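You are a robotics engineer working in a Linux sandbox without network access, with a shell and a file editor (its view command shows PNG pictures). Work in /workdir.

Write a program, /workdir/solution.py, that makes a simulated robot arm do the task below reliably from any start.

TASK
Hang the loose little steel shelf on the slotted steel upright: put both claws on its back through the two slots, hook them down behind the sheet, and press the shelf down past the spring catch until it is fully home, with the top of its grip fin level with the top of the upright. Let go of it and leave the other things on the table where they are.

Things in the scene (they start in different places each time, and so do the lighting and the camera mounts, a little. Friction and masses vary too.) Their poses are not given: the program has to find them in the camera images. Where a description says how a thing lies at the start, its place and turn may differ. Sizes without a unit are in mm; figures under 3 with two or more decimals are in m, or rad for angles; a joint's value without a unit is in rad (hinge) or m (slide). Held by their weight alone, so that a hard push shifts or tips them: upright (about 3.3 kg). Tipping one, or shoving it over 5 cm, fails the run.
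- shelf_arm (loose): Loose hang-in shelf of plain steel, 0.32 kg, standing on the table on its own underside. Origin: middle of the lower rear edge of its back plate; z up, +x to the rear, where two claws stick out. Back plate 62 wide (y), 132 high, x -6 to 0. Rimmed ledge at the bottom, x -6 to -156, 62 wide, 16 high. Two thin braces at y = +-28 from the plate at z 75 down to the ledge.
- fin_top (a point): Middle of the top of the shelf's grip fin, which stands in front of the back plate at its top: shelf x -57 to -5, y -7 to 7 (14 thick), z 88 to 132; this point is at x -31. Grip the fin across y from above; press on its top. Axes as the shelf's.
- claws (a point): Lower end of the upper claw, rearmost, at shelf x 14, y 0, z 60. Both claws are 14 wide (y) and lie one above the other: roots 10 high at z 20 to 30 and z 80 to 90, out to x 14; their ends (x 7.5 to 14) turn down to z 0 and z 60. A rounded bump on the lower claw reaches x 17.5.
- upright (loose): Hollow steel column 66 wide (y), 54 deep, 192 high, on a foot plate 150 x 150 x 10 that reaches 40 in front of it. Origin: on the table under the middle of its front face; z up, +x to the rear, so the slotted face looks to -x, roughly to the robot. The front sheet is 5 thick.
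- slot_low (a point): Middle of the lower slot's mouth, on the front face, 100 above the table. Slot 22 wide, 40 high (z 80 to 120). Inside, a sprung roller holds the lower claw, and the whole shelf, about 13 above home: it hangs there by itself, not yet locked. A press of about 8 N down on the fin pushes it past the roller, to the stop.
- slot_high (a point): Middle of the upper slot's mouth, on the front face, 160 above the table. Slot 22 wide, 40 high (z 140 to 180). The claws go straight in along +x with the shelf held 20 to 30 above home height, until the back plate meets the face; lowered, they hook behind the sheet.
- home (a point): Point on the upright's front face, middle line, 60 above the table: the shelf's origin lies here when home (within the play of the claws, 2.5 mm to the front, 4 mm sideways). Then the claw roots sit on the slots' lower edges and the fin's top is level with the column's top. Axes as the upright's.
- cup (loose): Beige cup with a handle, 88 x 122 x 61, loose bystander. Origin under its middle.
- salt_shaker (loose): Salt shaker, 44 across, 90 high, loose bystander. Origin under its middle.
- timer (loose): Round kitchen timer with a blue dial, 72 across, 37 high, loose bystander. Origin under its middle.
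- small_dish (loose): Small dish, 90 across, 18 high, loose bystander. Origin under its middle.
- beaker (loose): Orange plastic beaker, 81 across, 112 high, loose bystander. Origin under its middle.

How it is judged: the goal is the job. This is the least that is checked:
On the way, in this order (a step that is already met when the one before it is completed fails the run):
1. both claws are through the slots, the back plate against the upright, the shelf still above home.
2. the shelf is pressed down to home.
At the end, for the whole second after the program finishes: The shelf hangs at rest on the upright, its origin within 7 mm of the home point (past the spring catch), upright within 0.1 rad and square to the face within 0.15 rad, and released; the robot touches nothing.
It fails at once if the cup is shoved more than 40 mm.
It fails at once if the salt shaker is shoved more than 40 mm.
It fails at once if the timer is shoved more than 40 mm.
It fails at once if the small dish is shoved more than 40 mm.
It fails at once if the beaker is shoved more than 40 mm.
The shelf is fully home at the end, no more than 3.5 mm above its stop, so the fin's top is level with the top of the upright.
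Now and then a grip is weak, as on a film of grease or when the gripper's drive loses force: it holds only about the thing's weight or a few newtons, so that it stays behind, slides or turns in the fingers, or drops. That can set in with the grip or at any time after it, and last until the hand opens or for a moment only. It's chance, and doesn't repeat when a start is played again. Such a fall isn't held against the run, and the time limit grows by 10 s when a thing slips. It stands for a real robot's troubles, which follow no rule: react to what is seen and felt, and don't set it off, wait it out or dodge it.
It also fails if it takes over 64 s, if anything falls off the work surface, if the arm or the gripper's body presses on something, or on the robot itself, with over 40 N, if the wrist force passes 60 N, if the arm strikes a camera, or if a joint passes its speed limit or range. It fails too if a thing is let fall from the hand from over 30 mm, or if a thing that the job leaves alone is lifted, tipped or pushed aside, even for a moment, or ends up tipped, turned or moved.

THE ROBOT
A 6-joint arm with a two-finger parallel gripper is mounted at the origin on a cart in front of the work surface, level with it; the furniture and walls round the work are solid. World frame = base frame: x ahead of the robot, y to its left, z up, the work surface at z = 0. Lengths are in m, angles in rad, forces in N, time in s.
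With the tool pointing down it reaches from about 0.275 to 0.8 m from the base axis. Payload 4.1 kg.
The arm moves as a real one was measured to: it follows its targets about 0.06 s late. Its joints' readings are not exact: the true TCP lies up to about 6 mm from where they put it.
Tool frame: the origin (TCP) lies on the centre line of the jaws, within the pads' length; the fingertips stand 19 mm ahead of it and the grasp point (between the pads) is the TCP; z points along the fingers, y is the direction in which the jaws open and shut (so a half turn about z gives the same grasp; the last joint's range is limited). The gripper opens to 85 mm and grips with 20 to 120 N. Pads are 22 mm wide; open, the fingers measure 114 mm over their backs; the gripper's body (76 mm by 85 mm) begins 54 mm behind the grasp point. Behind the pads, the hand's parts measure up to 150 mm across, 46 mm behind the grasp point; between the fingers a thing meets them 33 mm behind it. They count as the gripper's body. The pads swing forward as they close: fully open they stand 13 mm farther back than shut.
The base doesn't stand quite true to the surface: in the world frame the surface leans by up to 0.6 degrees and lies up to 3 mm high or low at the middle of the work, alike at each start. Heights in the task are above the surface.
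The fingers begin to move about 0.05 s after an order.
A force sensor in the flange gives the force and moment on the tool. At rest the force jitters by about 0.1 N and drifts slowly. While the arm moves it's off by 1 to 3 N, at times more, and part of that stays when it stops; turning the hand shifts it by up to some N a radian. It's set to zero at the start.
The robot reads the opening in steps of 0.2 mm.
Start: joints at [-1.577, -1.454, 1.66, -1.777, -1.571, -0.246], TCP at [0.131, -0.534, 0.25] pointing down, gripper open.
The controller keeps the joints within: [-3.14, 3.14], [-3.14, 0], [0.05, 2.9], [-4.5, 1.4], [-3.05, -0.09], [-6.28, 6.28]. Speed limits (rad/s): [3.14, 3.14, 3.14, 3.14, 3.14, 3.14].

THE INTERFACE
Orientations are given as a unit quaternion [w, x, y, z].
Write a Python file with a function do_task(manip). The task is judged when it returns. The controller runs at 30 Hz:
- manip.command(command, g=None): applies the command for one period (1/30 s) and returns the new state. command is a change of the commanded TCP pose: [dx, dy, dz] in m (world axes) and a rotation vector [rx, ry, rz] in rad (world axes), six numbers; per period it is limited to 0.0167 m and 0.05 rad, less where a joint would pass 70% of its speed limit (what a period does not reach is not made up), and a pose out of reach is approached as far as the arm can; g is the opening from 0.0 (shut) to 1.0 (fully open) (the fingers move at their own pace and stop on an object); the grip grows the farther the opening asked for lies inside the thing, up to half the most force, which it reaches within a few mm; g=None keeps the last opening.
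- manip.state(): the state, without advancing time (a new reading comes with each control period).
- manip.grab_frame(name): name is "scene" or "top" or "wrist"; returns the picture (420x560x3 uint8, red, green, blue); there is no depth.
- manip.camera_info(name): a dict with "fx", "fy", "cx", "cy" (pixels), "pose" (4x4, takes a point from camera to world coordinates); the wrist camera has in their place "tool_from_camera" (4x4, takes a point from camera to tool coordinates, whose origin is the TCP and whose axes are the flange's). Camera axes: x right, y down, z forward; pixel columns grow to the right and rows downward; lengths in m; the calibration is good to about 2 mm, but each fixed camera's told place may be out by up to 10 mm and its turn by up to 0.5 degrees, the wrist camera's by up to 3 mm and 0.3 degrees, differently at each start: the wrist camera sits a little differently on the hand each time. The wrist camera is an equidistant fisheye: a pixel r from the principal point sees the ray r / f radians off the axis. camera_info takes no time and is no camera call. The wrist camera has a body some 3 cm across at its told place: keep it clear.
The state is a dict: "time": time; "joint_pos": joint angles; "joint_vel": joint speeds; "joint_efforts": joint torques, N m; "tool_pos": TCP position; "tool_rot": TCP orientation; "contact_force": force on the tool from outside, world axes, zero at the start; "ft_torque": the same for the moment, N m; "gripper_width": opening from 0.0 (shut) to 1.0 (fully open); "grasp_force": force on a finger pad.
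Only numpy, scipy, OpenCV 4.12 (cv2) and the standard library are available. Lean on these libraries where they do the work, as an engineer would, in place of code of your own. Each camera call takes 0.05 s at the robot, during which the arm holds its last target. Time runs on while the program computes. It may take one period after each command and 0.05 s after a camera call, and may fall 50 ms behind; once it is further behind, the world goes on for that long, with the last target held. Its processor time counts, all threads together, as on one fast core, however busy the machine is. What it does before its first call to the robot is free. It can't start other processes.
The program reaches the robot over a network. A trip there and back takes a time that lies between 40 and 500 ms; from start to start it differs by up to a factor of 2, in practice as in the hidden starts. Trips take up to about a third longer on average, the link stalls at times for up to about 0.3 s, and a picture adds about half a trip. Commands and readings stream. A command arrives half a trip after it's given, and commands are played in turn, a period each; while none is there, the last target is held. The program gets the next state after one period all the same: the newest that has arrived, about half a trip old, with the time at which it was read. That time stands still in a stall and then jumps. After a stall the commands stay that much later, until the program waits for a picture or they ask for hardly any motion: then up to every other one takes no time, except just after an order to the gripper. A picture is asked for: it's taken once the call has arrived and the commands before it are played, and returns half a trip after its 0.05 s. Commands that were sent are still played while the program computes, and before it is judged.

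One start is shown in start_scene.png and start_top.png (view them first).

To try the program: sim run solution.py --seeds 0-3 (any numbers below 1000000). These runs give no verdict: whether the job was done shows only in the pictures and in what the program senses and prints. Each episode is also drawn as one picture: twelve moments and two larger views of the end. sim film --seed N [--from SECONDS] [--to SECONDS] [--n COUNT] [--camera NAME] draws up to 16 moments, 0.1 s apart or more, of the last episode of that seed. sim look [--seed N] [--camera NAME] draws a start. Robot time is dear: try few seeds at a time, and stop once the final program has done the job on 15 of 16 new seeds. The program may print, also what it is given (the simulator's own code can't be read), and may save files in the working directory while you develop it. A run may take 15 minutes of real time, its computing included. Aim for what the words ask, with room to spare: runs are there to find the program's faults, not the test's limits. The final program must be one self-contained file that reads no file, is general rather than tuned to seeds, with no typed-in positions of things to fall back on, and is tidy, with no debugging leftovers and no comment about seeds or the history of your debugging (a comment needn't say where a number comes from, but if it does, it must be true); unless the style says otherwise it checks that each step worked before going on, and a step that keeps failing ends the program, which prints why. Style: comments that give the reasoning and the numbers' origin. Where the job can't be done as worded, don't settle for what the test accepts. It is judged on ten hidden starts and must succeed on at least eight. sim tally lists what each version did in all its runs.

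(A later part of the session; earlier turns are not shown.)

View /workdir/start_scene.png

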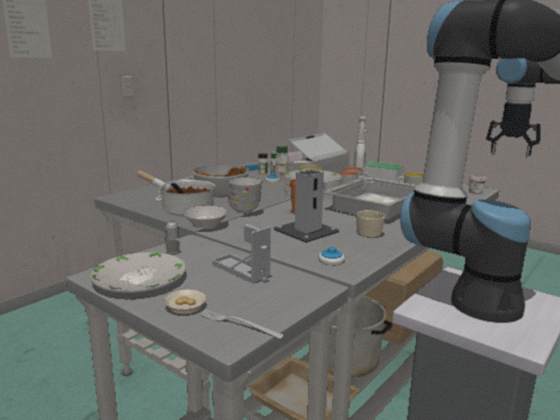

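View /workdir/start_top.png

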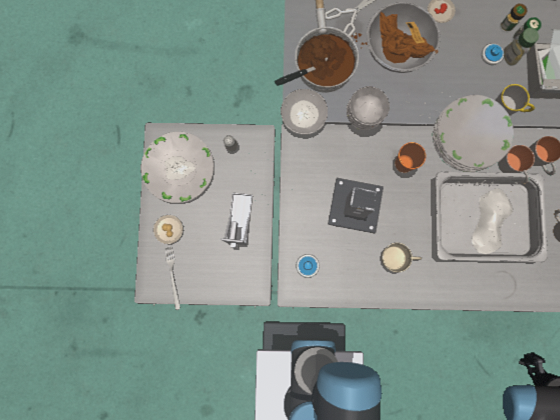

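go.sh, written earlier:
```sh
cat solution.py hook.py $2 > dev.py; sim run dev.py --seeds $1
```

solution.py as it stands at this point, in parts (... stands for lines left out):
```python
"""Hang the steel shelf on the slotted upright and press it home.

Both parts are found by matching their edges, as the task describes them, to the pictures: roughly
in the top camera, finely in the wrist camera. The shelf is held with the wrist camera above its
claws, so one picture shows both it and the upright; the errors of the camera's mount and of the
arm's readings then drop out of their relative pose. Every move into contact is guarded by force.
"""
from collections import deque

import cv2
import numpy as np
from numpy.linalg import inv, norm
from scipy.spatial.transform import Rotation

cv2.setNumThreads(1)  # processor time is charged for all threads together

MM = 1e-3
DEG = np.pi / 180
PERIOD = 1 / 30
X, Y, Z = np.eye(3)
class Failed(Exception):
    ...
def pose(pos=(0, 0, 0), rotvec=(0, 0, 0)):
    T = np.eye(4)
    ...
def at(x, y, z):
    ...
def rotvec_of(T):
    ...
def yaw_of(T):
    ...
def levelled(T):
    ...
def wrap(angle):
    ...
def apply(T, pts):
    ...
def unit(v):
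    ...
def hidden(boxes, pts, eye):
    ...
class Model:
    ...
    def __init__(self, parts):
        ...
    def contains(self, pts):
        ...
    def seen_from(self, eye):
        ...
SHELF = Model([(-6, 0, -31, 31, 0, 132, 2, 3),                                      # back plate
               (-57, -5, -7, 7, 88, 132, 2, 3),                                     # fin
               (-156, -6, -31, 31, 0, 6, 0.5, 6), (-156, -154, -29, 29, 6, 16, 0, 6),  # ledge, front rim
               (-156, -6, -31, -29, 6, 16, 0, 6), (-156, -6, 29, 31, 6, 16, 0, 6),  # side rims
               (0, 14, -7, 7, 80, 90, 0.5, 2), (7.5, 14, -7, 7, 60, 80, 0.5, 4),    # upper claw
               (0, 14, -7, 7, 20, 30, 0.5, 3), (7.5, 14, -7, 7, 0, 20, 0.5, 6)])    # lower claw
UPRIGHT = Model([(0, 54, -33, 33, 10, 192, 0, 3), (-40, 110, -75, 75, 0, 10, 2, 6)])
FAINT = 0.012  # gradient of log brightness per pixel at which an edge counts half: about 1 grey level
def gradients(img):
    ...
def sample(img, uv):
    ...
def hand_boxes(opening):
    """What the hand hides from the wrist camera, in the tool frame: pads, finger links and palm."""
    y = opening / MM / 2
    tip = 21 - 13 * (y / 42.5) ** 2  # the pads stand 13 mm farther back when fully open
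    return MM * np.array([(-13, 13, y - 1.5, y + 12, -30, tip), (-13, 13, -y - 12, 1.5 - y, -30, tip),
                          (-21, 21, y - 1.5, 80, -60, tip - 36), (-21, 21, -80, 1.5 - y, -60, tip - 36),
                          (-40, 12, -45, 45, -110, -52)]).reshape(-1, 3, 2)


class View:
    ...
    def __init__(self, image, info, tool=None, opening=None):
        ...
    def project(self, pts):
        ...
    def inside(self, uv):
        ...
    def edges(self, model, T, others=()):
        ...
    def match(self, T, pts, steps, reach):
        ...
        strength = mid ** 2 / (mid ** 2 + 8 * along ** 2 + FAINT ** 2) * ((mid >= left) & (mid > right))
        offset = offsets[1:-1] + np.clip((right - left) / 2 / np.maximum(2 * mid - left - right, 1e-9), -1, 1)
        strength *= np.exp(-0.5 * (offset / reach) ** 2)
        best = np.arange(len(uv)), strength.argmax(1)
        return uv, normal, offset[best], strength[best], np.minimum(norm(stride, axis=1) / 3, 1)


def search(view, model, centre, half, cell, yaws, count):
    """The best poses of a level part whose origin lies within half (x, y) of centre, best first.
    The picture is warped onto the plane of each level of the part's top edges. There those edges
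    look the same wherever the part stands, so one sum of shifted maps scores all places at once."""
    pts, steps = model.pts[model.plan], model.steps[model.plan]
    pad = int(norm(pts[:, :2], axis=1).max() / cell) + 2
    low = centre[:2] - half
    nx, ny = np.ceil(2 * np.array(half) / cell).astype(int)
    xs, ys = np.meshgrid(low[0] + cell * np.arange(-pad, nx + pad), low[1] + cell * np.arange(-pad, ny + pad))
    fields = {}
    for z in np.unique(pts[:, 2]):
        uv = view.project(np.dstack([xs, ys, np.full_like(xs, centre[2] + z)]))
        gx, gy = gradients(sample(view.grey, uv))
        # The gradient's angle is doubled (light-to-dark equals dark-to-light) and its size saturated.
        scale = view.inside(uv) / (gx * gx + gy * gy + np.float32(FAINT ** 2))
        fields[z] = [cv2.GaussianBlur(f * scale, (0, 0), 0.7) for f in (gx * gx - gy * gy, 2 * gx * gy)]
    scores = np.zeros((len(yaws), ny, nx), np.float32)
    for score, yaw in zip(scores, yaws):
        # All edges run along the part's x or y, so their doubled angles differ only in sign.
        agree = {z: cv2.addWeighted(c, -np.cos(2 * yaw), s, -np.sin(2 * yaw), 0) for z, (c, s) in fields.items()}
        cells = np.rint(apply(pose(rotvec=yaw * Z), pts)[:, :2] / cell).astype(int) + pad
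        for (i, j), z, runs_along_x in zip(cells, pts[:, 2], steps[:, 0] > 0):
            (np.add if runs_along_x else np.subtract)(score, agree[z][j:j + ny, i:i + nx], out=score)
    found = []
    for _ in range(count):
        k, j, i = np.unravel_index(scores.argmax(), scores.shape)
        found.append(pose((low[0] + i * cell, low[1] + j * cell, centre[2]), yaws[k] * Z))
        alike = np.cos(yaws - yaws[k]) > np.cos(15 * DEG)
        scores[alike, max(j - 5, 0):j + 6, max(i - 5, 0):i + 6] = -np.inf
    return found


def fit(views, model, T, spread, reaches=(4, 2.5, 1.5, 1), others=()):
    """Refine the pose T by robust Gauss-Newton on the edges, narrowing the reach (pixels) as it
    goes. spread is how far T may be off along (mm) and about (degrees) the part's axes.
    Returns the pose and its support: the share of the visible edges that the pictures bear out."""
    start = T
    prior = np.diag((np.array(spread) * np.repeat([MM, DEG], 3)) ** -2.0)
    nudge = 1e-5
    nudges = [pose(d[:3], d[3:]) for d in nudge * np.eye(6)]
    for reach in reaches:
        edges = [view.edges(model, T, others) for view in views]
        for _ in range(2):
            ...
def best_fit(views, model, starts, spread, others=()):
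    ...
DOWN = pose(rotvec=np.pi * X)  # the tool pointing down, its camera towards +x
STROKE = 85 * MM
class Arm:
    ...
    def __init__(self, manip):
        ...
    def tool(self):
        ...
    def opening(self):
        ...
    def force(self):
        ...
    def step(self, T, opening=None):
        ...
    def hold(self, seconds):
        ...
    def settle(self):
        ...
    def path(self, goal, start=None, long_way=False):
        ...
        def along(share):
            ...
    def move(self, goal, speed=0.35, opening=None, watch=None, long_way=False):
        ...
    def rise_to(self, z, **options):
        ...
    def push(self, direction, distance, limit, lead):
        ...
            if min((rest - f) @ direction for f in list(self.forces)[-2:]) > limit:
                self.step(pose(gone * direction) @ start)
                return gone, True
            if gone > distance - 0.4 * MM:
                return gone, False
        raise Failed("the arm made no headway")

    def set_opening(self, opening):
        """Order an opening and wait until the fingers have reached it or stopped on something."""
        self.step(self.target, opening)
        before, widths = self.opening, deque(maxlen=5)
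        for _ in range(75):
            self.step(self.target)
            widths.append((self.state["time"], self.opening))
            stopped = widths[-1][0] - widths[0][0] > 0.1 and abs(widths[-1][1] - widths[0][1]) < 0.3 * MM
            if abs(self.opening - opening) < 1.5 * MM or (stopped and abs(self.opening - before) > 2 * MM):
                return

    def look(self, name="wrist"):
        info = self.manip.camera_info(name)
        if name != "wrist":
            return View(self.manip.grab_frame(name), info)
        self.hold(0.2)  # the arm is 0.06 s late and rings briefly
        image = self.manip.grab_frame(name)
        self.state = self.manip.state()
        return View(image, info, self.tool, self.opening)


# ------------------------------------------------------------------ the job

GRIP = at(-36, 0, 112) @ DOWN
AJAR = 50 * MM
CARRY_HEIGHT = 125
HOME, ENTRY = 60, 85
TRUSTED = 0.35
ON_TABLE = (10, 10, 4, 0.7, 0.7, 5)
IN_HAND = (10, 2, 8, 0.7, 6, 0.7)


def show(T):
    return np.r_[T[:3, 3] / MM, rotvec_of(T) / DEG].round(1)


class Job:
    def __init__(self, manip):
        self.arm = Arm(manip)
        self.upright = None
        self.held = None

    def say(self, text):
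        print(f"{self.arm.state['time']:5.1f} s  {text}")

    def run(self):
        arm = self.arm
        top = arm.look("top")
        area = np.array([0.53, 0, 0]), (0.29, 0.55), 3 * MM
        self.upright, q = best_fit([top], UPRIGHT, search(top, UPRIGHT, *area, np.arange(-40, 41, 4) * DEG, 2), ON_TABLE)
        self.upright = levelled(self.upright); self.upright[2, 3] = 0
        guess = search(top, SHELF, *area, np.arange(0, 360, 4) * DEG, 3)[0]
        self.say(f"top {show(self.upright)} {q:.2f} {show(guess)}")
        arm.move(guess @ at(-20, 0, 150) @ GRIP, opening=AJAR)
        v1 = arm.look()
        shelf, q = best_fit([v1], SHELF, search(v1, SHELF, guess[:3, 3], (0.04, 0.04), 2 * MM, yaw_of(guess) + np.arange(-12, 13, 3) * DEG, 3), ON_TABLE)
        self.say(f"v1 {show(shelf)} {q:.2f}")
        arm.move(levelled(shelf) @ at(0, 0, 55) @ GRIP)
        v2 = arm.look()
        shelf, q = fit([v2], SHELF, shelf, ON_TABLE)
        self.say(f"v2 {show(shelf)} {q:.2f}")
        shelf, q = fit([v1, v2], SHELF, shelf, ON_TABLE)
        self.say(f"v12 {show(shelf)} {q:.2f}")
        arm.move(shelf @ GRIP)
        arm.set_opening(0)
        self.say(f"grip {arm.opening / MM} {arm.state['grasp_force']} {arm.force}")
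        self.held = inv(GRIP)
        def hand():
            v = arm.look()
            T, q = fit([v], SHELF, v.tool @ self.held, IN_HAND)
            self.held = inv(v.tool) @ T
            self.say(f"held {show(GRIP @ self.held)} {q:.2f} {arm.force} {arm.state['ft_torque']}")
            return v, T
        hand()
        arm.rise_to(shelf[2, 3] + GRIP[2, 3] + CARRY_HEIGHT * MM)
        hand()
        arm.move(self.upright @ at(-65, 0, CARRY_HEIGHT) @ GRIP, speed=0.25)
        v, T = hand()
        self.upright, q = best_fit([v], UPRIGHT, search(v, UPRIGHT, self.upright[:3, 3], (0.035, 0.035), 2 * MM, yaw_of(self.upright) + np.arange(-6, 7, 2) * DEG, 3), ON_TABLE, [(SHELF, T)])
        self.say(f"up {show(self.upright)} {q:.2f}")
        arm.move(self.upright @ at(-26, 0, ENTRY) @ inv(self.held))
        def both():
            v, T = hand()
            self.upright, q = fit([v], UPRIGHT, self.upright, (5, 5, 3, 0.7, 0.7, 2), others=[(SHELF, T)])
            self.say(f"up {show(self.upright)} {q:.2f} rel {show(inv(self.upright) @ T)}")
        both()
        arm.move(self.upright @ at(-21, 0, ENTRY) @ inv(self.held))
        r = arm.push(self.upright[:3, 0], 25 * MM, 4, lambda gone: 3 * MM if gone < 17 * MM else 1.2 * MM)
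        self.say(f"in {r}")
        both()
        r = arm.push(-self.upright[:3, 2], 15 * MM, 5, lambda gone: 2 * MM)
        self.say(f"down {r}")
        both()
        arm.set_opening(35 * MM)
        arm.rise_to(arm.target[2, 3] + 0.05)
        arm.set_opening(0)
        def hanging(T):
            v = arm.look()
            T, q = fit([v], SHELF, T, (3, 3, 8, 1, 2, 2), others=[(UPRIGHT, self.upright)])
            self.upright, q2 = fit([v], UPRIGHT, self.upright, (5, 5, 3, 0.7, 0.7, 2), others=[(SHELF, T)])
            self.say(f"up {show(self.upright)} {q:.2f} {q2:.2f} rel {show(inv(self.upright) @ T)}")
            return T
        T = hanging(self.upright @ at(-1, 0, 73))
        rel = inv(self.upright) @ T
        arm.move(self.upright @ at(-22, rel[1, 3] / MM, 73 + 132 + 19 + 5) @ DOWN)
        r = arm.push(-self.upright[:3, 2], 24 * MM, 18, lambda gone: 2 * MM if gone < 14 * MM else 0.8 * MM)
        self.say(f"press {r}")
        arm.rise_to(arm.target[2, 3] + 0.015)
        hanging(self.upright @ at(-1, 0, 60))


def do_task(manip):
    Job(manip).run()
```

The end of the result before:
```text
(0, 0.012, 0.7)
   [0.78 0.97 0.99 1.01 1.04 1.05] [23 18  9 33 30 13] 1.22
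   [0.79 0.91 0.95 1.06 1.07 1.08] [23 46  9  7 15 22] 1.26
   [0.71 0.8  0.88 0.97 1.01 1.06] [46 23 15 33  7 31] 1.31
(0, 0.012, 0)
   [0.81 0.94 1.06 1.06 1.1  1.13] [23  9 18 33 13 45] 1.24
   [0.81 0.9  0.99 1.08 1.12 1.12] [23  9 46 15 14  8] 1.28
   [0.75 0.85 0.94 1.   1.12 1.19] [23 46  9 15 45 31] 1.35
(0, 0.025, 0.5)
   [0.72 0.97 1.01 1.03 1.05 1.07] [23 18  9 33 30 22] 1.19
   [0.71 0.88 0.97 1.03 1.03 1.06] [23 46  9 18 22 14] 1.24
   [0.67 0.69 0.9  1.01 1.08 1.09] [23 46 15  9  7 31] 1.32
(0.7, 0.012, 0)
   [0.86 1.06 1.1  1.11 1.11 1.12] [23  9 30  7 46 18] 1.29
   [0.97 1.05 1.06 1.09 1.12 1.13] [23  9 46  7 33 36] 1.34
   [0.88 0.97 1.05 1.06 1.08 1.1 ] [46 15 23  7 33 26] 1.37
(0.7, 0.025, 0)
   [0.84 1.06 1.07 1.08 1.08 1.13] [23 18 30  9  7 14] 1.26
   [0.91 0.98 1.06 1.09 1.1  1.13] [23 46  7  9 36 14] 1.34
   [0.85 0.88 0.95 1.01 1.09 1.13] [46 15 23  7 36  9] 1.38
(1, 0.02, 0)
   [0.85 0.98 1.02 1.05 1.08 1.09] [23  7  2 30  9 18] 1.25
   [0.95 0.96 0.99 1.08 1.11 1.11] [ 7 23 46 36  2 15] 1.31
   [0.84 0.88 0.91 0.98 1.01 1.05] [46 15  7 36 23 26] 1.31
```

```bash
cd /workdir; cat > ed.py <<'E'
s=open('solution.py').read()
a=s.index('def search(');b=s.index('def fit(')
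s=s[:a]+'''def search(view, model, centre, half, cell, yaws, count):
    """The best poses of a level part whose origin lies within half (x, y) of centre, best first.
    The picture is warped onto the plane of each level of the part's top edges. There those edges
    look the same wherever the part stands, so one sum of shifted maps scores all places at once."""
    pts, steps = model.pts[model.plan], model.steps[model.plan]
    pad = int(norm(pts[:, :2], axis=1).max() / cell) + 2
    low = centre[:2] - half
    nx, ny = np.ceil(2 * np.array(half) / cell).astype(int)
    xs, ys = np.meshgrid(low[0] + cell * np.arange(-pad, nx + pad), low[1] + cell * np.arange(-pad, ny + pad))
    fields = {}
    for z in np.unique(pts[:, 2]):
        uv = view.project(np.dstack([xs, ys, np.full_like(xs, centre[2] + z)]))
        gx, gy = gradients(sample(view.grey, uv))
        # The structure tensor: the edges' doubled angle (light-to-dark equals dark-to-light),
        # scaled so that a faint edge in shadow counts nearly as much as a bright one.
        xx, xy, yy = (cv2.GaussianBlur(f, (0, 0), 0.7) for f in (gx * gx, gx * gy, gy * gy))
        scale = view.inside(uv) / (xx + yy + np.float32(FAINT ** 2))
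        fields[z] = (xx - yy) * scale, 2 * xy * scale
    scores = np.zeros((len(yaws), ny, nx), np.float32)
    for score, yaw in zip(scores, yaws):
        # +1 on an edge along the part's x, -1 on one along its y.
        agree = {z: cv2.addWeighted(c, -np.cos(2 * yaw), s, -np.sin(2 * yaw), 0) for z, (c, s) in fields.items()}
        cells = np.rint(apply(pose(rotvec=yaw * Z), pts)[:, :2] / cell).astype(int) + pad
        sums = np.zeros((2, ny, nx), np.float32)
        for (i, j), z, runs_along_y in zip(cells, pts[:, 2], steps[:, 1] > 0):
            sums[int(runs_along_y)] += agree[z][j:j + ny, i:i + nx]
        # A product, so that a table's or a tray's long edge does not score by one direction alone.
        score[:] = np.maximum(sums[0], 0) * np.maximum(-sums[1], 0)
    found = []
    for _ in range(count):
        k, j, i = np.unravel_index(scores.argmax(), scores.shape)
        found.append(pose((low[0] + i * cell, low[1] + j * cell, centre[2]), yaws[k] * Z))
        alike = np.cos(yaws - yaws[k]) > np.cos(15 * DEG)
        scores[alike, max(j - 5, 0):j + 6, max(i - 5, 0):i + 6] = -1
    return found


'''+s[b:]
s=s.replace('''    return MM * np.array([(-13, 13, y - 1.5, y + 12, -30, tip), (-13, 13, -y - 12, 1.5 - y, -30, tip),
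                          (-21, 21, y - 1.5, 80, -60, tip - 36), (-21, 21, -80, 1.5 - y, -60, tip - 36),''','''    return MM * np.array([(-13, 13, y + 1, y + 12, -30, tip), (-13, 13, -y - 12, -y - 1, -30, tip),
                          (-21, 21, y + 3, 80, -60, tip - 36), (-21, 21, -80, -y - 3, -60, tip - 36),''')
a=s.index('    def push(');b=s.index('    def set_opening')
s=s[:a]+'''    def push(self, direction, distance, limit):
        """Go straight until the resisting force passes limit or distance is covered; returns the
        way gone and whether it met that force. The target stays within 2 mm of the last reading.
        The arm gives about 1 mm to 12 N, so that caps the force near 25 N however late the reading."""
        self.settle()
        start, origin, rest = self.target, self.state["tool_pos"], self.force
        sent = gone = 0
        for _ in range(round((3 + distance / (3 * MM)) / PERIOD)):  # the slowest link allows 3 mm/s
            sent = min(max(sent, min(sent + 0.7 * MM, gone + 2 * MM)), distance)
            self.step(pose(sent * direction) @ start)
            gone = (self.state["tool_pos"] - origin) @ direction
            if min((rest - f) @ direction for f in list(self.forces)[-2:]) > limit:
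                self.step(pose(gone * direction) @ start)
                return gone, True
            if gone > distance - 0.5 * MM:
                break
        return gone, False

    def descend(self, goal, limit):
        """Go down to goal unless something bears on the hand with limit first; says if it got there."""
        self.settle()
        rest = self.force

        def watch():
            if min((f - rest)[2] for f in list(self.forces)[-2:]) > limit:
                raise Failed("something is in the way")

        try:
            self.move(goal, speed=0.07, watch=watch)
        except Failed:
            self.move(self.tool)
            return False
        return True

'''+s[b:]
s=s.replace('''        self.state = self.manip.state()
        return View(''','''        self.state = self.manip.state()
        off = inv(self.target) @ self.tool
        if norm(off[:3, 3]) > 3 * MM or norm(rotvec_of(off)) > DEG:
            self.settle()  # either the reading is stale or the controller cut a command short
            self.target = self.tool
        return View(''')
a=s.index('# ------------------------------------------------------------------ the job')
s=s[:a]+'''# ------------------------------------------------------------------ the job

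# The tool in the shelf's frame. The pads (22 wide) lie on the fin near the shelf's centre of mass;
# the fingertips stay above the braces and the fin's top 13 mm short of the palm.
GRIP = at(-36, 0, 112) @ DOWN
AJAR = 50 * MM          # 18 mm to spare on each side of the fin
FIRM = 30               # N on a pad; a sound grip reads about 60
LOOK_HEIGHT = 0.27      # of the TCP, m: the fingertips pass 6 cm over the upright
# Heights of the shelf's underside above the table, mm.
CARRY = 125             # over the tallest bystander, the beaker (112)
ENTRY = 85              # the middle of the 20 to 30 above home at which the claws go in
CAUGHT = 73             # resting on the roller
HOME = 60
FIN_TOP, FINGERTIP = 132, 19  # mm above the shelf's origin; mm ahead of the TCP

TRUSTED = 0.42          # least support for a fit
# How far a first guess may be off: along x, y, z (mm) and about them (degrees).
ON_TABLE = (10, 10, 4, 0.7, 0.7, 5)
ASKEW = (10, 10, 10, 8, 8, 5)       # after a fall the shelf may lean on something
IN_HAND = (10, 2, 8, 0.7, 6, 0.7)   # between flat pads it can only slide and pitch
HANGING = (3, 3, 8, 1, 1.5, 2)
SEEN_BEFORE = (5, 5, 3, 0.7, 0.7, 2)

# The arm's reach ahead of it, as centre, half sizes and the top camera's pixel size on the table.
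WORKSPACE = np.array([0.53, 0, 0]), (0.27, 0.55), 3 * MM
ANY_YAW = np.arange(0, 360, 4) * DEG


def show(T):
    return np.r_[T[:3, 3] / MM, rotvec_of(T) / DEG].round(1)


def shift_between(A, B):
    """How far the shelf's claws lie apart in two poses of it."""
    claws = MM * np.array([(14, 0, 0), (14, 0, 90)])
    return norm(apply(A, claws) - apply(B, claws), axis=1).max()


class Job:
    def __init__(self, manip):
        self.arm = Arm(manip)
        self.parked = self.arm.target  # where the arm hides nothing from the top camera
        self.upright = None            # its pose in the world
        self.spot = None               # where the shelf was picked up: a place known to be free
        self.held = None               # the shelf's pose in the tool frame

    def say(self, text):
        print(f"{self.arm.state['time']:5.1f} s  {text}")

    # ---- finding things

    def look_down_from(self, T):
        """A wrist picture from above the place T, with the hand turned as T is."""
        goal = levelled(T) @ DOWN
        radius = np.hypot(*goal[:2, 3])
        goal[:2, 3] *= np.clip(radius, 0.31, 0.76) / radius  # well within the arm's reach
        goal[2, 3] = LOOK_HEIGHT
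        if self.arm.target[2, 3] < LOOK_HEIGHT - 0.03:
            self.arm.rise_to(LOOK_HEIGHT)
        self.arm.move(goal, opening=AJAR)
        return self.arm.look()

    def find_upright(self, top):
        # It faces roughly to the robot; beyond 45 degrees its square foot would be ambiguous.
        for guess in search(top, UPRIGHT, *WORKSPACE, np.arange(-40, 41, 4) * DEG, 3):
            view = self.look_down_from(guess @ at(-70, 0, 0))
            yaws = yaw_of(guess) + np.arange(-8, 9, 2) * DEG
            starts = search(view, UPRIGHT, guess[:3, 3], (0.04, 0.04), 2 * MM, yaws, 3)
            self.upright, support = best_fit([view], UPRIGHT, starts, ON_TABLE)
            self.say(f"upright {show(self.upright)} support {support:.2f}")
            if support > TRUSTED:
                return
        raise Failed("the upright was not found")

    def shelf_near(self, guess, spread):
        """The shelf's pose if the wrist camera finds it standing near guess, else None."""
        view = self.look_down_from(guess @ at(-55, 0, 0))
        centre = np.r_[apply(guess, -70 * MM * X)[:2], self.upright[2, 3]]
        starts = search(view, SHELF, centre, (0.17, 0.17), 2.5 * MM, ANY_YAW, 5)
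        shelf, support = best_fit([view], SHELF, starts, spread, [(UPRIGHT, self.upright)])
        self.say(f"shelf {show(shelf)} support {support:.2f}")
        if support < TRUSTED:
            return None
        # A second look, from just over the fin, confirms it and gives the height by parallax.
        above = levelled(shelf) @ at(0, 0, 55) @ GRIP
        if abs(wrap(yaw_of(shelf) - yaw_of(guess))) > 0.3 or norm((above - self.arm.target)[:2, 3]) > 0.05:
            view = self.look_down_from(shelf @ at(-55, 0, 0))  # turn and travel high, clear of the upright
        self.arm.move(above)
        close = self.arm.look()
        shelf, _ = fit([view, close], SHELF, shelf, spread, others=[(UPRIGHT, self.upright)])
        shelf, support = fit([close], SHELF, shelf, (3, 3, 1, 0.5, 0.5, 2), (2, 1), [(UPRIGHT, self.upright)])
        self.say(f"shelf {show(shelf)} support {support:.2f}")
        return shelf if support > TRUSTED else None

    def find_shelf(self, top, spread):
        """Try the top camera's likeliest places in turn: it sees the shelf only 20 pixels wide."""
        tried = []
        for guess in search(top, SHELF, *WORKSPACE, ANY_YAW, 12):
            middle = apply(guess, -70 * MM * X)
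            if len(tried) < 4 and all(norm(middle - other) > 0.08 for other in tried):
                tried.append(middle)
                shelf = self.shelf_near(guess, spread)
                if shelf is not None:
                    return shelf
        raise Failed("the shelf was not found standing on the table")

    def measure_upright(self, view, shelf):
        upright, support = fit([view], UPRIGHT, self.upright, SEEN_BEFORE, (6, 4, 2.5, 1.5, 1), [(SHELF, shelf)])
        self.say(f"upright {show(upright)} support {support:.2f}; shelf to it {show(inv(upright) @ shelf)}")
        if support < TRUSTED:
            raise Failed("the upright is not where it was")
        self.upright = upright

    def measure_held(self, view):
        """Update the shelf's pose in the hand; returns how far its claws have moved."""
        others = [(UPRIGHT, self.upright)]
        shelf, support = fit([view], SHELF, view.tool @ self.held, IN_HAND, others=others)
        if support < TRUSTED + 0.08 or shift_between(shelf, view.tool @ self.held) > 3 * MM:
            # It may have slipped beyond the fit's reach: try it pitched about the pads and sunk.
            starts = [view.tool @ pose(rotvec=pitch * DEG * Y) @ at(0, 0, sunk) @ inv(GRIP)
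                      for pitch in range(-24, 25, 6) for sunk in (0, 10, 20, 30)]
            shelf, support = best_fit([view], SHELF, starts + [shelf], IN_HAND, others)
        self.say(f"in hand {show(GRIP @ inv(view.tool) @ shelf)} support {support:.2f}")
        if support < TRUSTED:
            raise Failed("the shelf is not seen in the hand")
        before, self.held = self.held, inv(view.tool) @ shelf
        return shift_between(before, self.held)

    # ---- moving the shelf

    @property
    def holding(self):
        return 10 * MM < self.arm.opening < 18 * MM  # the fin is 14 thick

    def check_grip(self):
        if not self.holding:
            raise Failed("the shelf is not between the fingers")
        if self.arm.state["grasp_force"] < FIRM:
            raise Failed("the grip has lost its force")

    def pick(self, shelf):
        arm = self.arm
        if not arm.descend(shelf @ GRIP, 10):
            raise Failed("the fingers met something on the way to the fin")
        self.held = inv(GRIP)
        if self.spot is None:
            self.spot = shelf
        arm.set_opening(0)
        arm.hold(0.1)
        self.check_grip()
        arm.rise_to(arm.target[2, 3] + 15 * MM)
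        # The first figure holds the camera mount's 3 mm, as the pads centre the fin.
        if self.measure_held(arm.look()) > 7 * MM:
            raise Failed("the shelf did not come up with the hand")

    def clearance(self, along):
        """The held shelf's least distance from the column, seen from above, along a path."""
        low, high = UPRIGHT.boxes[0, :2].T
        pts = np.vstack([apply(inv(self.upright) @ along(share) @ self.held, SHELF.pts[::4])
                         for share in np.linspace(0, 1, 20)[1:]])[:, :2]
        return norm(pts - np.clip(pts, low, high), axis=1).min()

    def carry(self, place, watch=None):
        """Bring the shelf level over place, at a height that clears everything but the upright.
        The route is the simplest that keeps 30 mm from that: turning the short or the long way,
        directly or by a point in front of the face where the ledge (125 from the grip) can swing."""
        arm = self.arm
        lowest = apply(arm.target @ self.held, SHELF.pts)[:, 2].min()
        arm.rise_to(arm.target[2, 3] + self.upright[2, 3] + CARRY * MM - lowest, speed=0.2, watch=watch)
        start, goal = arm.target, place @ at(0, 0, CARRY) @ inv(self.held)
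        via = start.copy()
        via[:2, 3] = apply(self.upright, -190 * MM * X)[:2]
        routes = [[(start, goal, long_way)] for long_way in (False, True)]
        routes += [[(start, via, False), (via, goal, long_way)] for long_way in (False, True)]

        def room(route):
            return min(30 * MM, *(self.clearance(arm.path(b, a, long_way)[0]) for a, b, long_way in route))

        for _, end, long_way in max(routes, key=room):
            arm.move(end, speed=0.25, long_way=long_way, watch=watch)

    def line_up(self):
        """Hold the shelf square before the slots, its claws just clear of the face. It goes on
        only when two looks running find the shelf in the same place in the hand."""
        arm = self.arm
        for look in range(5):
            view = arm.look()
            self.check_grip()
            moved = self.measure_held(view)
            slip = GRIP @ self.held
            if norm((inv(slip) @ GRIP - GRIP)[:3, 3]) > 14 * MM or norm(rotvec_of(slip)) > 10 * DEG:
                raise Failed("the shelf has slipped too far in the fingers")
            self.measure_upright(view, view.tool @ self.held)
            near = self.upright @ at(-22, 0, ENTRY)
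            if look > 0 and moved < 2.5 * MM and shift_between(view.tool @ self.held, near @ at(-6, 0, 0)) < 3 * MM:
                arm.move(near @ inv(self.held))
                return
            arm.move(near @ at(-6, 0, 0) @ inv(self.held), speed=0.15, watch=self.check_grip)
        raise Failed("the shelf keeps shifting in the fingers")

    def hook(self):
        """Claws in, plate against the face, then down onto the roller."""
        arm = self.arm
        inward, up = self.upright[:3, 0], self.upright[:3, 2]
        # 4 N: the upright would tip at about 14 N (32 N of weight, 9 cm lever, pushed at 20 cm).
        gone, touched = arm.push(inward, 26 * MM, 4)
        self.say(f"went in {gone / MM:.1f} mm of 22, {'touching' if touched else 'without a touch'}")
        if gone < 18 * MM:  # a claw on the face stops it 14 mm or more short
            raise Failed("the claws did not go through the slots")
        gone, touched = arm.push(-up, (ENTRY - CAUGHT + 1) * MM, 6)
        self.say(f"went down {gone / MM:.1f} mm, {'touching' if touched else 'without a touch'}")
        if gone < 8.5 * MM:  # a claw's end on the slot's edge stops it after 5 mm
            raise Failed("the claws did not go down behind the sheet")

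    def seen_hanging(self):
        """Let go, rise clear of the fin and look: the shelf's pose on the upright, or None."""
        arm = self.arm
        if arm.opening > 5 * MM:
            arm.set_opening(35 * MM)
        over_fin = self.upright @ at(-30, 0, CAUGHT + FIN_TOP + FINGERTIP + 15) @ DOWN
        arm.rise_to(over_fin[2, 3], speed=0.15)
        arm.move(over_fin, opening=0)
        view = arm.look()
        starts = [self.upright @ at(-1, y, z) for y in (-2, 2) for z in (HOME, CAUGHT)]
        shelf, support = best_fit([view], SHELF, starts, HANGING, [(UPRIGHT, self.upright)])
        self.measure_upright(view, shelf)
        self.say(f"hanging support {support:.2f}")
        on_upright = inv(self.upright) @ shelf
        hooked = on_upright[0, 3] > -6 * MM and HOME - 6 < on_upright[2, 3] / MM < CAUGHT + 5
        return on_upright if support > TRUSTED - 0.07 and hooked else None

    def press(self, hanging):
        """Press on the fin's top with the shut fingertips until the shelf is on its stop."""
        arm = self.arm
        for _ in range(3):
            # Near the plate, and so over the foot: the press neither levers the shelf nor tips the upright.
            height = CAUGHT + FIN_TOP + FINGERTIP + 6
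            arm.set_opening(0)
            arm.move(self.upright @ at(-22, hanging[1, 3] / MM, height) @ DOWN)
            gone, stopped = arm.push(-self.upright[:3, 2], 26 * MM, 16)  # twice the catch's 8 N
            felt = height - gone / MM - FINGERTIP - FIN_TOP - HOME
            hanging = self.seen_hanging()
            if hanging is None:
                raise Failed("after the press the shelf is not seen on the upright")
            seen = hanging[2, 3] / MM - HOME
            self.say(f"fin above the upright's top: felt {felt:.1f} mm, seen {seen:.1f} mm")
            # The felt height holds the camera mount's 3 mm; the seen one does not.
            if stopped and felt < 5 and seen < 3:
                return
        raise Failed("the shelf will not go fully home")

    def put_back(self):
        """Stand a badly held shelf where it came from, for a fresh grip."""
        arm = self.arm
        shelf = inv(self.upright) @ arm.target @ self.held
        if shelf[2, 3] > 30 * MM:
            if -20 * MM < shelf[0, 3] < 5 * MM and abs(shelf[1, 3]) < 20 * MM:
                arm.move(pose((ENTRY * MM - shelf[2, 3]) * Z) @ arm.target)
                if arm.push(-self.upright[:3, 0], shelf[0, 3] + 28 * MM, 5)[1]:
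                    return  # the claws hold behind the sheet, so it can be let go here
            self.carry(self.spot)
        else:
            self.spot = self.spot
        if arm.descend(self.spot @ at(0, 0, 8) @ inv(self.held), 7):
            arm.push(-Z, 20 * MM, 5)

    def recover(self):
        """After a failed try: empty the hand and find the shelf again."""
        raise Failed("stop")

    def run(self):
        top = self.arm.look("top")
        self.find_upright(top)
        shelf = self.find_shelf(top, ON_TABLE)
        self.pick(shelf)
        self.carry(self.upright @ at(-55, 0, 0), self.check_grip)
        self.line_up()
        self.hook()
        hanging = self.seen_hanging()
        self.say(f"{hanging is not None}")
        self.press(hanging)
        self.arm.rise_to(LOOK_HEIGHT)
        self.arm.settle()


def do_task(manip):
    try:
        Job(manip).run()
    except Failed as why:
        print(f"Stopped: {why}.")
'''
open('solution.py','w').write(s)
E
python3 ed.py; bash go.sh 1-3
```

```text
seed 1: ran (30.72 s, 0.79 s of it while the program computed)
  peaks (forces smoothed over 0.04 s; joint_speed as a share of its limit): {'wrist_N': 20.18, 'joint_speed': 0.42}
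  printed:
    key 1746fffe
      4.0 s  upright [655.7 -36.8   0.1   0.1   0.4   4.4] support 0.77
      9.2 s  shelf [ 327.6 -296.2   -3.    -0.7    1.2 -179.5] support 0.58
     10.5 s  shelf [ 328.2 -296.4   -3.    -0.6    1.  -179.4] support 0.65
     13.2 s  in hand [-0.2  1.5  1.6 -0.   0.2 -0.1] support 0.75
     18.9 s  in hand [-0.3  1.8  1.9  0.1  0.2 -0.1] support 0.76
     18.9 s  upright [655.6 -36.5  -0.4   0.2   0.4   4.4] support 0.88; shelf to it [-55.2   0.2 125.4   0.1   0.1   0. ]
     19.8 s  in hand [-0.2  1.8  2.1  0.1  0.2 -0.2] support 0.74
     19.8 s  upright [656.1 -37.   -0.7   0.2   0.2   4.3] support 0.71; shelf to it [-28.4   0.6  85.3   0.    0.2  -0. ]
     22.2 s  went in 22.6 mm of 22, touching
     23.6 s  went down 12.1 mm, touching
     25.1 s  upright [656.9 -37.3  -0.5   0.9   0.4   4.4] support 0.70; shelf to it [-3.1 -0.2 71.  -1.3 -0.4  0.1]
     25.1 s  hanging support 0.57
     25.1 s  True
     28.7 s  upright [656.8 -37.1  -0.1   0.3   0.4   4.4] support 0.88; shelf to it [-1.6  1.5 60.4  0.4 -0.6 -0.1]
     28.7 s  hanging support 0.55
     28.7 s  fin above the upright's top: felt -1.2 mm, seen 0.4 mm
seed 2: ran (22.74 s, 0.74 s of it while the program computed)
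  peaks (forces smoothed over 0.04 s; joint_speed as a share of its limit): {'wrist_N': 22.01, 'joint_speed': 0.21}
  printed:
    key 16ac9d74
      3.8 s  upright [621.7 -60.3  -1.2  -0.2   0.3 -10.8] support 0.77
      5.6 s  shelf [ 488.7 -238.9   -4.9    0.4    0.1  -13.7] support 0.60
      6.8 s  shelf [ 488.5 -240.1   -4.8    0.     0.2  -14.4] support 0.70
      9.4 s  in hand [ 0.  -1.   1.8 -0.   0.2 -0.1] support 0.75
     11.9 s  in hand [ 0.  -1.1  2.3 -0.1  0.2  0.1] support 0.77
     11.9 s  upright [622.  -60.1  -1.3  -0.1   0.2 -10.8] support 0.83; shelf to it [-55.4  -0.3 125.3  -0.1   0.1   0.2]
     12.8 s  in hand [ 0.2 -1.   2.  -0.1  0.1 -0. ] support 0.73
     12.8 s  upright [622.4 -60.   -1.2  -0.1   0.1 -10.8] support 0.74; shelf to it [-28.2   0.1  84.3   0.    0.   -0.1]
     15.0 s  went in 22.6 mm of 22, touching
     16.1 s  went down 12.5 mm, without a touch
     17.6 s  upright [623.  -60.7  -0.8  -0.2   0.4 -10.9] support 0.82; shelf to it [-2.3 -0.8 70.1 -0.3 -0.7 -0.1]
     17.6 s  hanging support 0.62
     17.6 s  True
     20.8 s  upright [622.9 -60.7  -0.9  -0.1   0.4 -11. ] support 0.87; shelf to it [-1.8 -1.3 61.4 -0.6 -0.5  0.4]
     20.8 s  hanging support 0.61
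     20.8 s  fin above the upright's top: felt -0.9 mm, seen 1.4 mm
seed 3: ran (25.99 s, 0.92 s of it while the program computed)
  peaks (forces smoothed over 0.04 s; joint_speed as a share of its limit): {'wrist_N': 23.15, 'joint_speed': 0.41}
  printed:
    key 178dee8d
      3.8 s  upright [595.7  -4.4  -1.4  -0.1   0.4   3.3] support 0.75
      7.3 s  shelf [ 454.2 -134.9   -2.     0.4   -0.3  110.6] support 0.50
      8.5 s  shelf [ 453.8 -135.7   -1.2    0.8    0.3  110.8] support 0.54
     11.1 s  in hand [-0.4 -0.4  0.5  0.1  0.2 -0. ] support 0.61
     15.0 s  in hand [-0.4 -0.5  0.3  0.1  0.2 -0.1] support 0.66
     15.0 s  upright [596.   -4.6  -0.4   0.1   0.3   3.3] support 0.88; shelf to it [-55.5   0.7 123.5  -0.2   0.1  -0.1]
     15.9 s  in hand [-0.3 -0.4  0.4  0.1  0.1 -0.1] support 0.68
     15.9 s  upright [596.2  -4.8   0.4   0.2   0.3   3.4] support 0.82; shelf to it [-28.2   0.6  84.1  -0.1   0.   -0.1]
     18.1 s  went in 22.5 mm of 22, touching
     19.2 s  went down 12.6 mm, without a touch
     20.7 s  upright [597.1  -5.    0.8   0.2   0.4   3.5] support 0.87; shelf to it [-2.5  2.1 71.7  0.6 -0.7 -0.2]
     20.7 s  hanging support 0.49
     20.7 s  True
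     24.0 s  upright [597.1  -5.1   0.7   0.2   0.4   3.5] support 0.82; shelf to it [-2.3  2.5 61.1  1.  -0.4 -0.3]
     24.0 s  hanging support 0.47
     24.0 s  fin above the upright's top: felt -2.4 mm, seen 1.1 mm
seed 1 drawn, picture: /workdir/pics/film_6_1.png
seed 2 drawn, picture: /workdir/pics/film_6_2.png
seed 3 drawn, picture: /workdir/pics/film_6_3.png
3 run
```

```bash
cd /workdir; cat > ed.py <<'E'
s=open('solution.py').read()
def rep(a,b):
    global s
    assert a in s,a
    s=s.replace(a,b)
rep('''            raise Failed("the shelf is not between the fingers")
        if self.arm.state["grasp_force"] < FIRM:
            raise Failed("the grip has lost its force")
''','''            raise Failed("the shelf is not between the fingers")
''')
rep('''        arm.hold(0.1)
        self.check_grip()
        arm.rise_to(arm.target[2, 3] + 15 * MM)
        # The first figure holds the camera mount's 3 mm, as the pads centre the fin.
        if self.measure_held(arm.look()) > 7 * MM:
            raise Failed("the shelf did not come up with the hand")
''','''        self.check_grip()
        arm.rise_to(arm.target[2, 3] + 15 * MM)
        # Up to 5 mm is the camera mount's error, which shows once the pads have centred the fin.
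        if self.measure_held(arm.look()) > 6 * MM:
            raise Failed("the shelf did not come up with the hand")
        if arm.state["grasp_force"] < FIRM:
            raise Failed("the grip is weak")
''')
rep('''            raise Failed("the claws did not go down behind the sheet")
''','''            raise Failed("the claws did not go down behind the sheet")
        # A weak grip would let the hand go on without the shelf, so look before letting go.
        if self.holding:
            view = arm.look()
            shelf, support = fit([view], SHELF, view.tool @ self.held, IN_HAND, others=[(UPRIGHT, self.upright)])
            self.say(f"before release {show(inv(self.upright) @ shelf)} {support:.2f}")
''')
a=s.index('    def put_back');b=s.index('def do_task')
s=s[:a]+'''    def put_back(self):
        """Stand a badly held shelf where it came from, for a fresh grip."""
        arm = self.arm
        with suppress(Failed):  # else the last pose seen must do; all moves down are guarded
            self.measure_held(arm.look())
        shelf = inv(self.upright) @ arm.target @ self.held
        if shelf[2, 3] < 30 * MM:  # hardly lifted yet
            arm.push(-Z, max(shelf[2, 3], 0) + 4 * MM, 5)
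            return
        if -20 * MM < shelf[0, 3] < 5 * MM and abs(shelf[1, 3]) < 20 * MM:  # the claws may be in the slots
            arm.push(Z, max(ENTRY * MM - shelf[2, 3], 0), 8)
            if arm.push(-self.upright[:3, 0], shelf[0, 3] + 28 * MM, 6)[1]:
                return  # they hold behind the sheet, so it can be let go here
        self.carry(self.spot)
        if arm.descend(self.spot @ at(0, 0, 8) @ inv(self.held), 7):
            arm.push(-Z, 20 * MM, 5)

    def find_again(self):
        """Look for the shelf under the hand, and failing that in the top camera."""
        arm = self.arm
        shelf = self.shelf_near(arm.target @ inv(GRIP), ASKEW)
        if shelf is not None:
            return shelf
        arm.rise_to(LOOK_HEIGHT)
        arm.move(self.parked)
        arm.hold(0.2)
        return self.find_shelf(arm.look("top"), ASKEW)

    def hang(self, shelf):
        """One try at getting the shelf from the table onto the upright; its pose there, or None.
        Either way the hand ends empty."""
        try:
            self.pick(shelf)
            self.carry(self.upright @ at(-55, 0, 0))
            self.line_up()
            self.hook()
        except Failed as why:
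            self.say(f"try failed: {why}")
            if self.holding:
                with suppress(Failed):  # it may drop on the way, and is then looked for all the same
                    self.put_back()
        self.arm.set_opening(35 * MM)
        hand = inv(self.upright) @ self.arm.target
        at_slots = norm(hand[:3, 3] / MM - (-36, 0, 195)) < 30
        return self.seen_hanging() if at_slots else None

    def run(self):
        top = self.arm.look("top")
        self.find_upright(top)
        shelf = self.find_shelf(top, ON_TABLE)
        for tries_left in (3, 2, 1, 0):
            hanging = self.hang(shelf)
            if hanging is not None:
                break
            if not tries_left:
                raise Failed("four tries did not get the shelf onto the upright")
            shelf = self.find_again()
        self.press(hanging)
        self.arm.rise_to(LOOK_HEIGHT)
        self.arm.settle()
        self.say("the shelf is home")


'''+s[b:]
rep("def carry(self, place, watch=None):","def carry(self, place):")
rep("speed=0.2, watch=watch)","speed=0.2, watch=self.check_grip)")
rep("long_way=long_way, watch=watch)","long_way=long_way, watch=self.check_grip)")
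rep('''        if arm.opening > 5 * MM:
            arm.set_opening(35 * MM)
''','')
rep('"""Let go, rise clear of the fin and look','"""Rise clear of the fin, shut the fingers and look')
rep("from collections import deque\n","from collections import deque\nfrom contextlib import suppress\n")
open('solution.py','w').write(s)
E
python3 ed.py
cat > inj.py <<'E'

# ---- development fault injection: loosen the jaws once
_STAGE,_DELAY,_LEN,_G=eval(open('inj.txt').read())
_arm=[None]
def _wrap(name):
    f=getattr(Job,name)
    def w(self,*a):
        if _arm[0] is None: _arm[0]=0
        return f(self,*a)
    setattr(Job,name,w)
_wrap(_STAGE)
_c=_M.command
def _cmd(s,c,g=None):
    if _arm[0] is not None:
        _arm[0]+=1
        if _arm[0]==_DELAY: g=_G; print('INJECT')
        if _arm[0]==_DELAY+_LEN and g is None: g=0.0
    return _c(s,c,g)
_M.command=_cmd
E
echo "'carry',50,6,0.19" > inj.txt; bash go.sh 4-6 inj.py
```

```text
seed 4: ran (39.75 s, 1.76 s of it while the program computed)
  peaks (forces smoothed over 0.04 s; joint_speed as a share of its limit): {'wrist_N': 19.62, 'joint_speed': 0.41}
  printed:
    key 1774b088
      4.0 s  upright [665.1 -33.   -3.4   0.1   0.4 -10.9] support 0.79
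      6.0 s  shelf [ 515.5 -244.4   -6.5    0.1    0.4  -11.2] support 0.55
      7.3 s  shelf [ 515.  -243.8   -6.6    0.3    0.4  -10.2] support 0.67
      9.8 s  in hand [ -0.   -0.4 -13.4  -0.1   0.    0.2] support 0.76
      9.8 s  try failed: the shelf did not come up with the hand
     10.5 s  in hand [  0.   -0.4 -13.4  -0.1   0.    0.3] support 0.77
     12.7 s  shelf [ 513.9 -242.3  -10.4    0.3    0.6  -10.5] support 0.63
     13.9 s  shelf [ 514.4 -243.5   -7.7    0.2    0.4  -10.3] support 0.65
     16.4 s  in hand [ 1.  -0.4  2.  -0.  -0.3  0.1] support 0.75
    INJECT
     18.4 s  try failed: the shelf is not between the fingers
     19.8 s  shelf [ 608.4 -137.5   -9.3    0.5    0.5   31.1] support 0.66
     22.5 s  shelf [ 607.7 -137.7   -6.8    0.5    0.5   31.5] support 0.66
     24.9 s  in hand [ 1.5 -0.2 -0.5  0.1 -0.6  0.1] support 0.79
     28.6 s  in hand [ 1.6 -0.3 -1.3 -0.1 -0.7  0.4] support 0.74
     28.6 s  upright [665.3 -32.7  -3.7   0.2   0.4 -10.9] support 0.83; shelf to it [-55.2  -0.1 124.1  -0.2  -0.    0.3]
     29.4 s  in hand [ 1.9 -0.4 -1.5 -0.1 -0.8  0.5] support 0.75
     29.4 s  upright [665.7 -33.2  -3.3   0.1   0.2 -10.8] support 0.66; shelf to it [-28.3   0.2  84.2   0.    0.   -0. ]
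     31.6 s  went in 22.2 mm of 22, touching
     32.8 s  went down 12.8 mm, without a touch
     33.1 s  before release [ 4.1 -0.3 71.2 -0.1 -1.9 -0.1] 0.72
     34.5 s  upright [666.1 -33.8  -2.9   0.1   0.4 -11. ] support 0.88; shelf to it [-2.3 -0.6 72.2 -0.4 -0.5  0.2]
     34.5 s  hanging support 0.62
     37.7 s  upright [665.9 -33.7  -2.9   0.1   0.4 -11.1] support 0.91; shelf to it [-1.7 -1.1 62.5 -0.7 -0.4  0.2]
     37.7 s  hanging support 0.62
     37.7 s  fin above the upright's top: felt 1.3 mm, seen 2.5 mm
     38.4 s  the shelf is home
seed 5: ran (35.2 s, 1.05 s of it while the program computed)
  peaks (forces smoothed over 0.04 s; joint_speed as a share of its limit): {'wrist_N': 21.5, 'joint_speed': 0.41}
  printed:
    key 16030372
      3.9 s  upright [618.6  -5.   -1.4   0.1   0.8  -7.7] support 0.76
      5.8 s  shelf [ 578.9 -219.7   -4.3    0.3   -0.     0.4] support 0.62
      7.1 s  shelf [ 578.4 -221.2   -4.9    0.2    0.2   -0. ] support 0.71
      9.7 s  in hand [ 0.  -0.9  0.8  0.2  0.1 -0.1] support 0.80
    INJECT
     11.8 s  try failed: the shelf is not between the fingers
     13.3 s  shelf [ 495.2 -106.5   -7.2    0.2    0.1   71.9] support 0.65
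     16.8 s  shelf [ 495.4 -104.2   -4.9    0.6    0.1   72.2] support 0.69
     19.3 s  in hand [-0.1 -1.   1.7  0.1  0.1 -0.1] support 0.78
     22.6 s  in hand [-0.3 -1.1  1.4  0.1  0.2 -0.1] support 0.78
     22.6 s  upright [619.   -4.8  -2.1   0.    0.2  -7.6] support 0.87; shelf to it [-54.4  -0.2 125.6  -0.    0.7  -0.1]
     23.6 s  in hand [-0.2 -1.1  1.1  0.1  0.2 -0.2] support 0.76
     23.6 s  upright [619.4  -5.1  -2.2   0.    0.1  -7.6] support 0.85; shelf to it [-28.4   0.2  84.5  -0.    0.1  -0.1]
     26.2 s  went in 22.5 mm of 22, touching
     27.6 s  went down 12.7 mm, without a touch
     28.0 s  before release [ 3.2  0.3 71.3  0.1 -1.4 -0. ] 0.74
     29.5 s  upright [619.9  -5.5  -1.5   0.1   0.3  -7.5] support 0.86; shelf to it [-2.5 -0.6 71.8 -0.4 -0.6  0.2]
     29.5 s  hanging support 0.62
     33.2 s  upright [619.9  -5.6  -1.6   0.1   0.4  -7.5] support 0.87; shelf to it [-2.   2.2 61.   0.8 -0.5 -0.1]
     33.2 s  hanging support 0.59
     33.2 s  fin above the upright's top: felt -0.0 mm, seen 1.0 mm
     33.8 s  the shelf is home
seed 6: ran (35.59 s, 2.33 s of it while the program computed)
  peaks (forces smoothed over 0.04 s; joint_speed as a share of its limit): {'wrist_N': 4.63, 'joint_speed': 0.47}
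  printed:
    key 165eea83
      3.7 s  upright [644.6 -89.8   1.6  -0.8   0.4  -0.2] support 0.75
      6.9 s  shelf [429.2 178.4  -2.9   0.3   0.  -91.5] support 0.63
      8.2 s  shelf [428.2 178.5  -0.6   0.2   0.1 -92. ] support 0.70
     10.8 s  in hand [ 0.2 -1.1  2.1  0.1 -0.   0. ] support 0.78
    INJECT
     12.8 s  try failed: the shelf is not between the fingers
     14.3 s  shelf [494.3 147.5   6.2  -0.1  -1.6 179.8] support 0.24
     23.8 s  shelf [729.7 -15.4 -18.    1.5   3.   88.6] support 0.38
     28.4 s  shelf [ 504.5 -356.    -7.6    1.9   -2.6 -179.4] support 0.32
     31.0 s  shelf [ 429.5 -514.9    5.4    6.2    2.8  -93.3] support 0.38
     34.0 s  shelf [726.9  -5.5  -3.1   1.1   4.8  89.7] support 0.39
    Stopped: the shelf was not found standing on the table.
seed 4 drawn, picture: /workdir/pics/film_9_4.png
seed 5 drawn, picture: /workdir/pics/film_9_5.png
seed 6 drawn, picture: /workdir/pics/film_9_6.png
3 run
```

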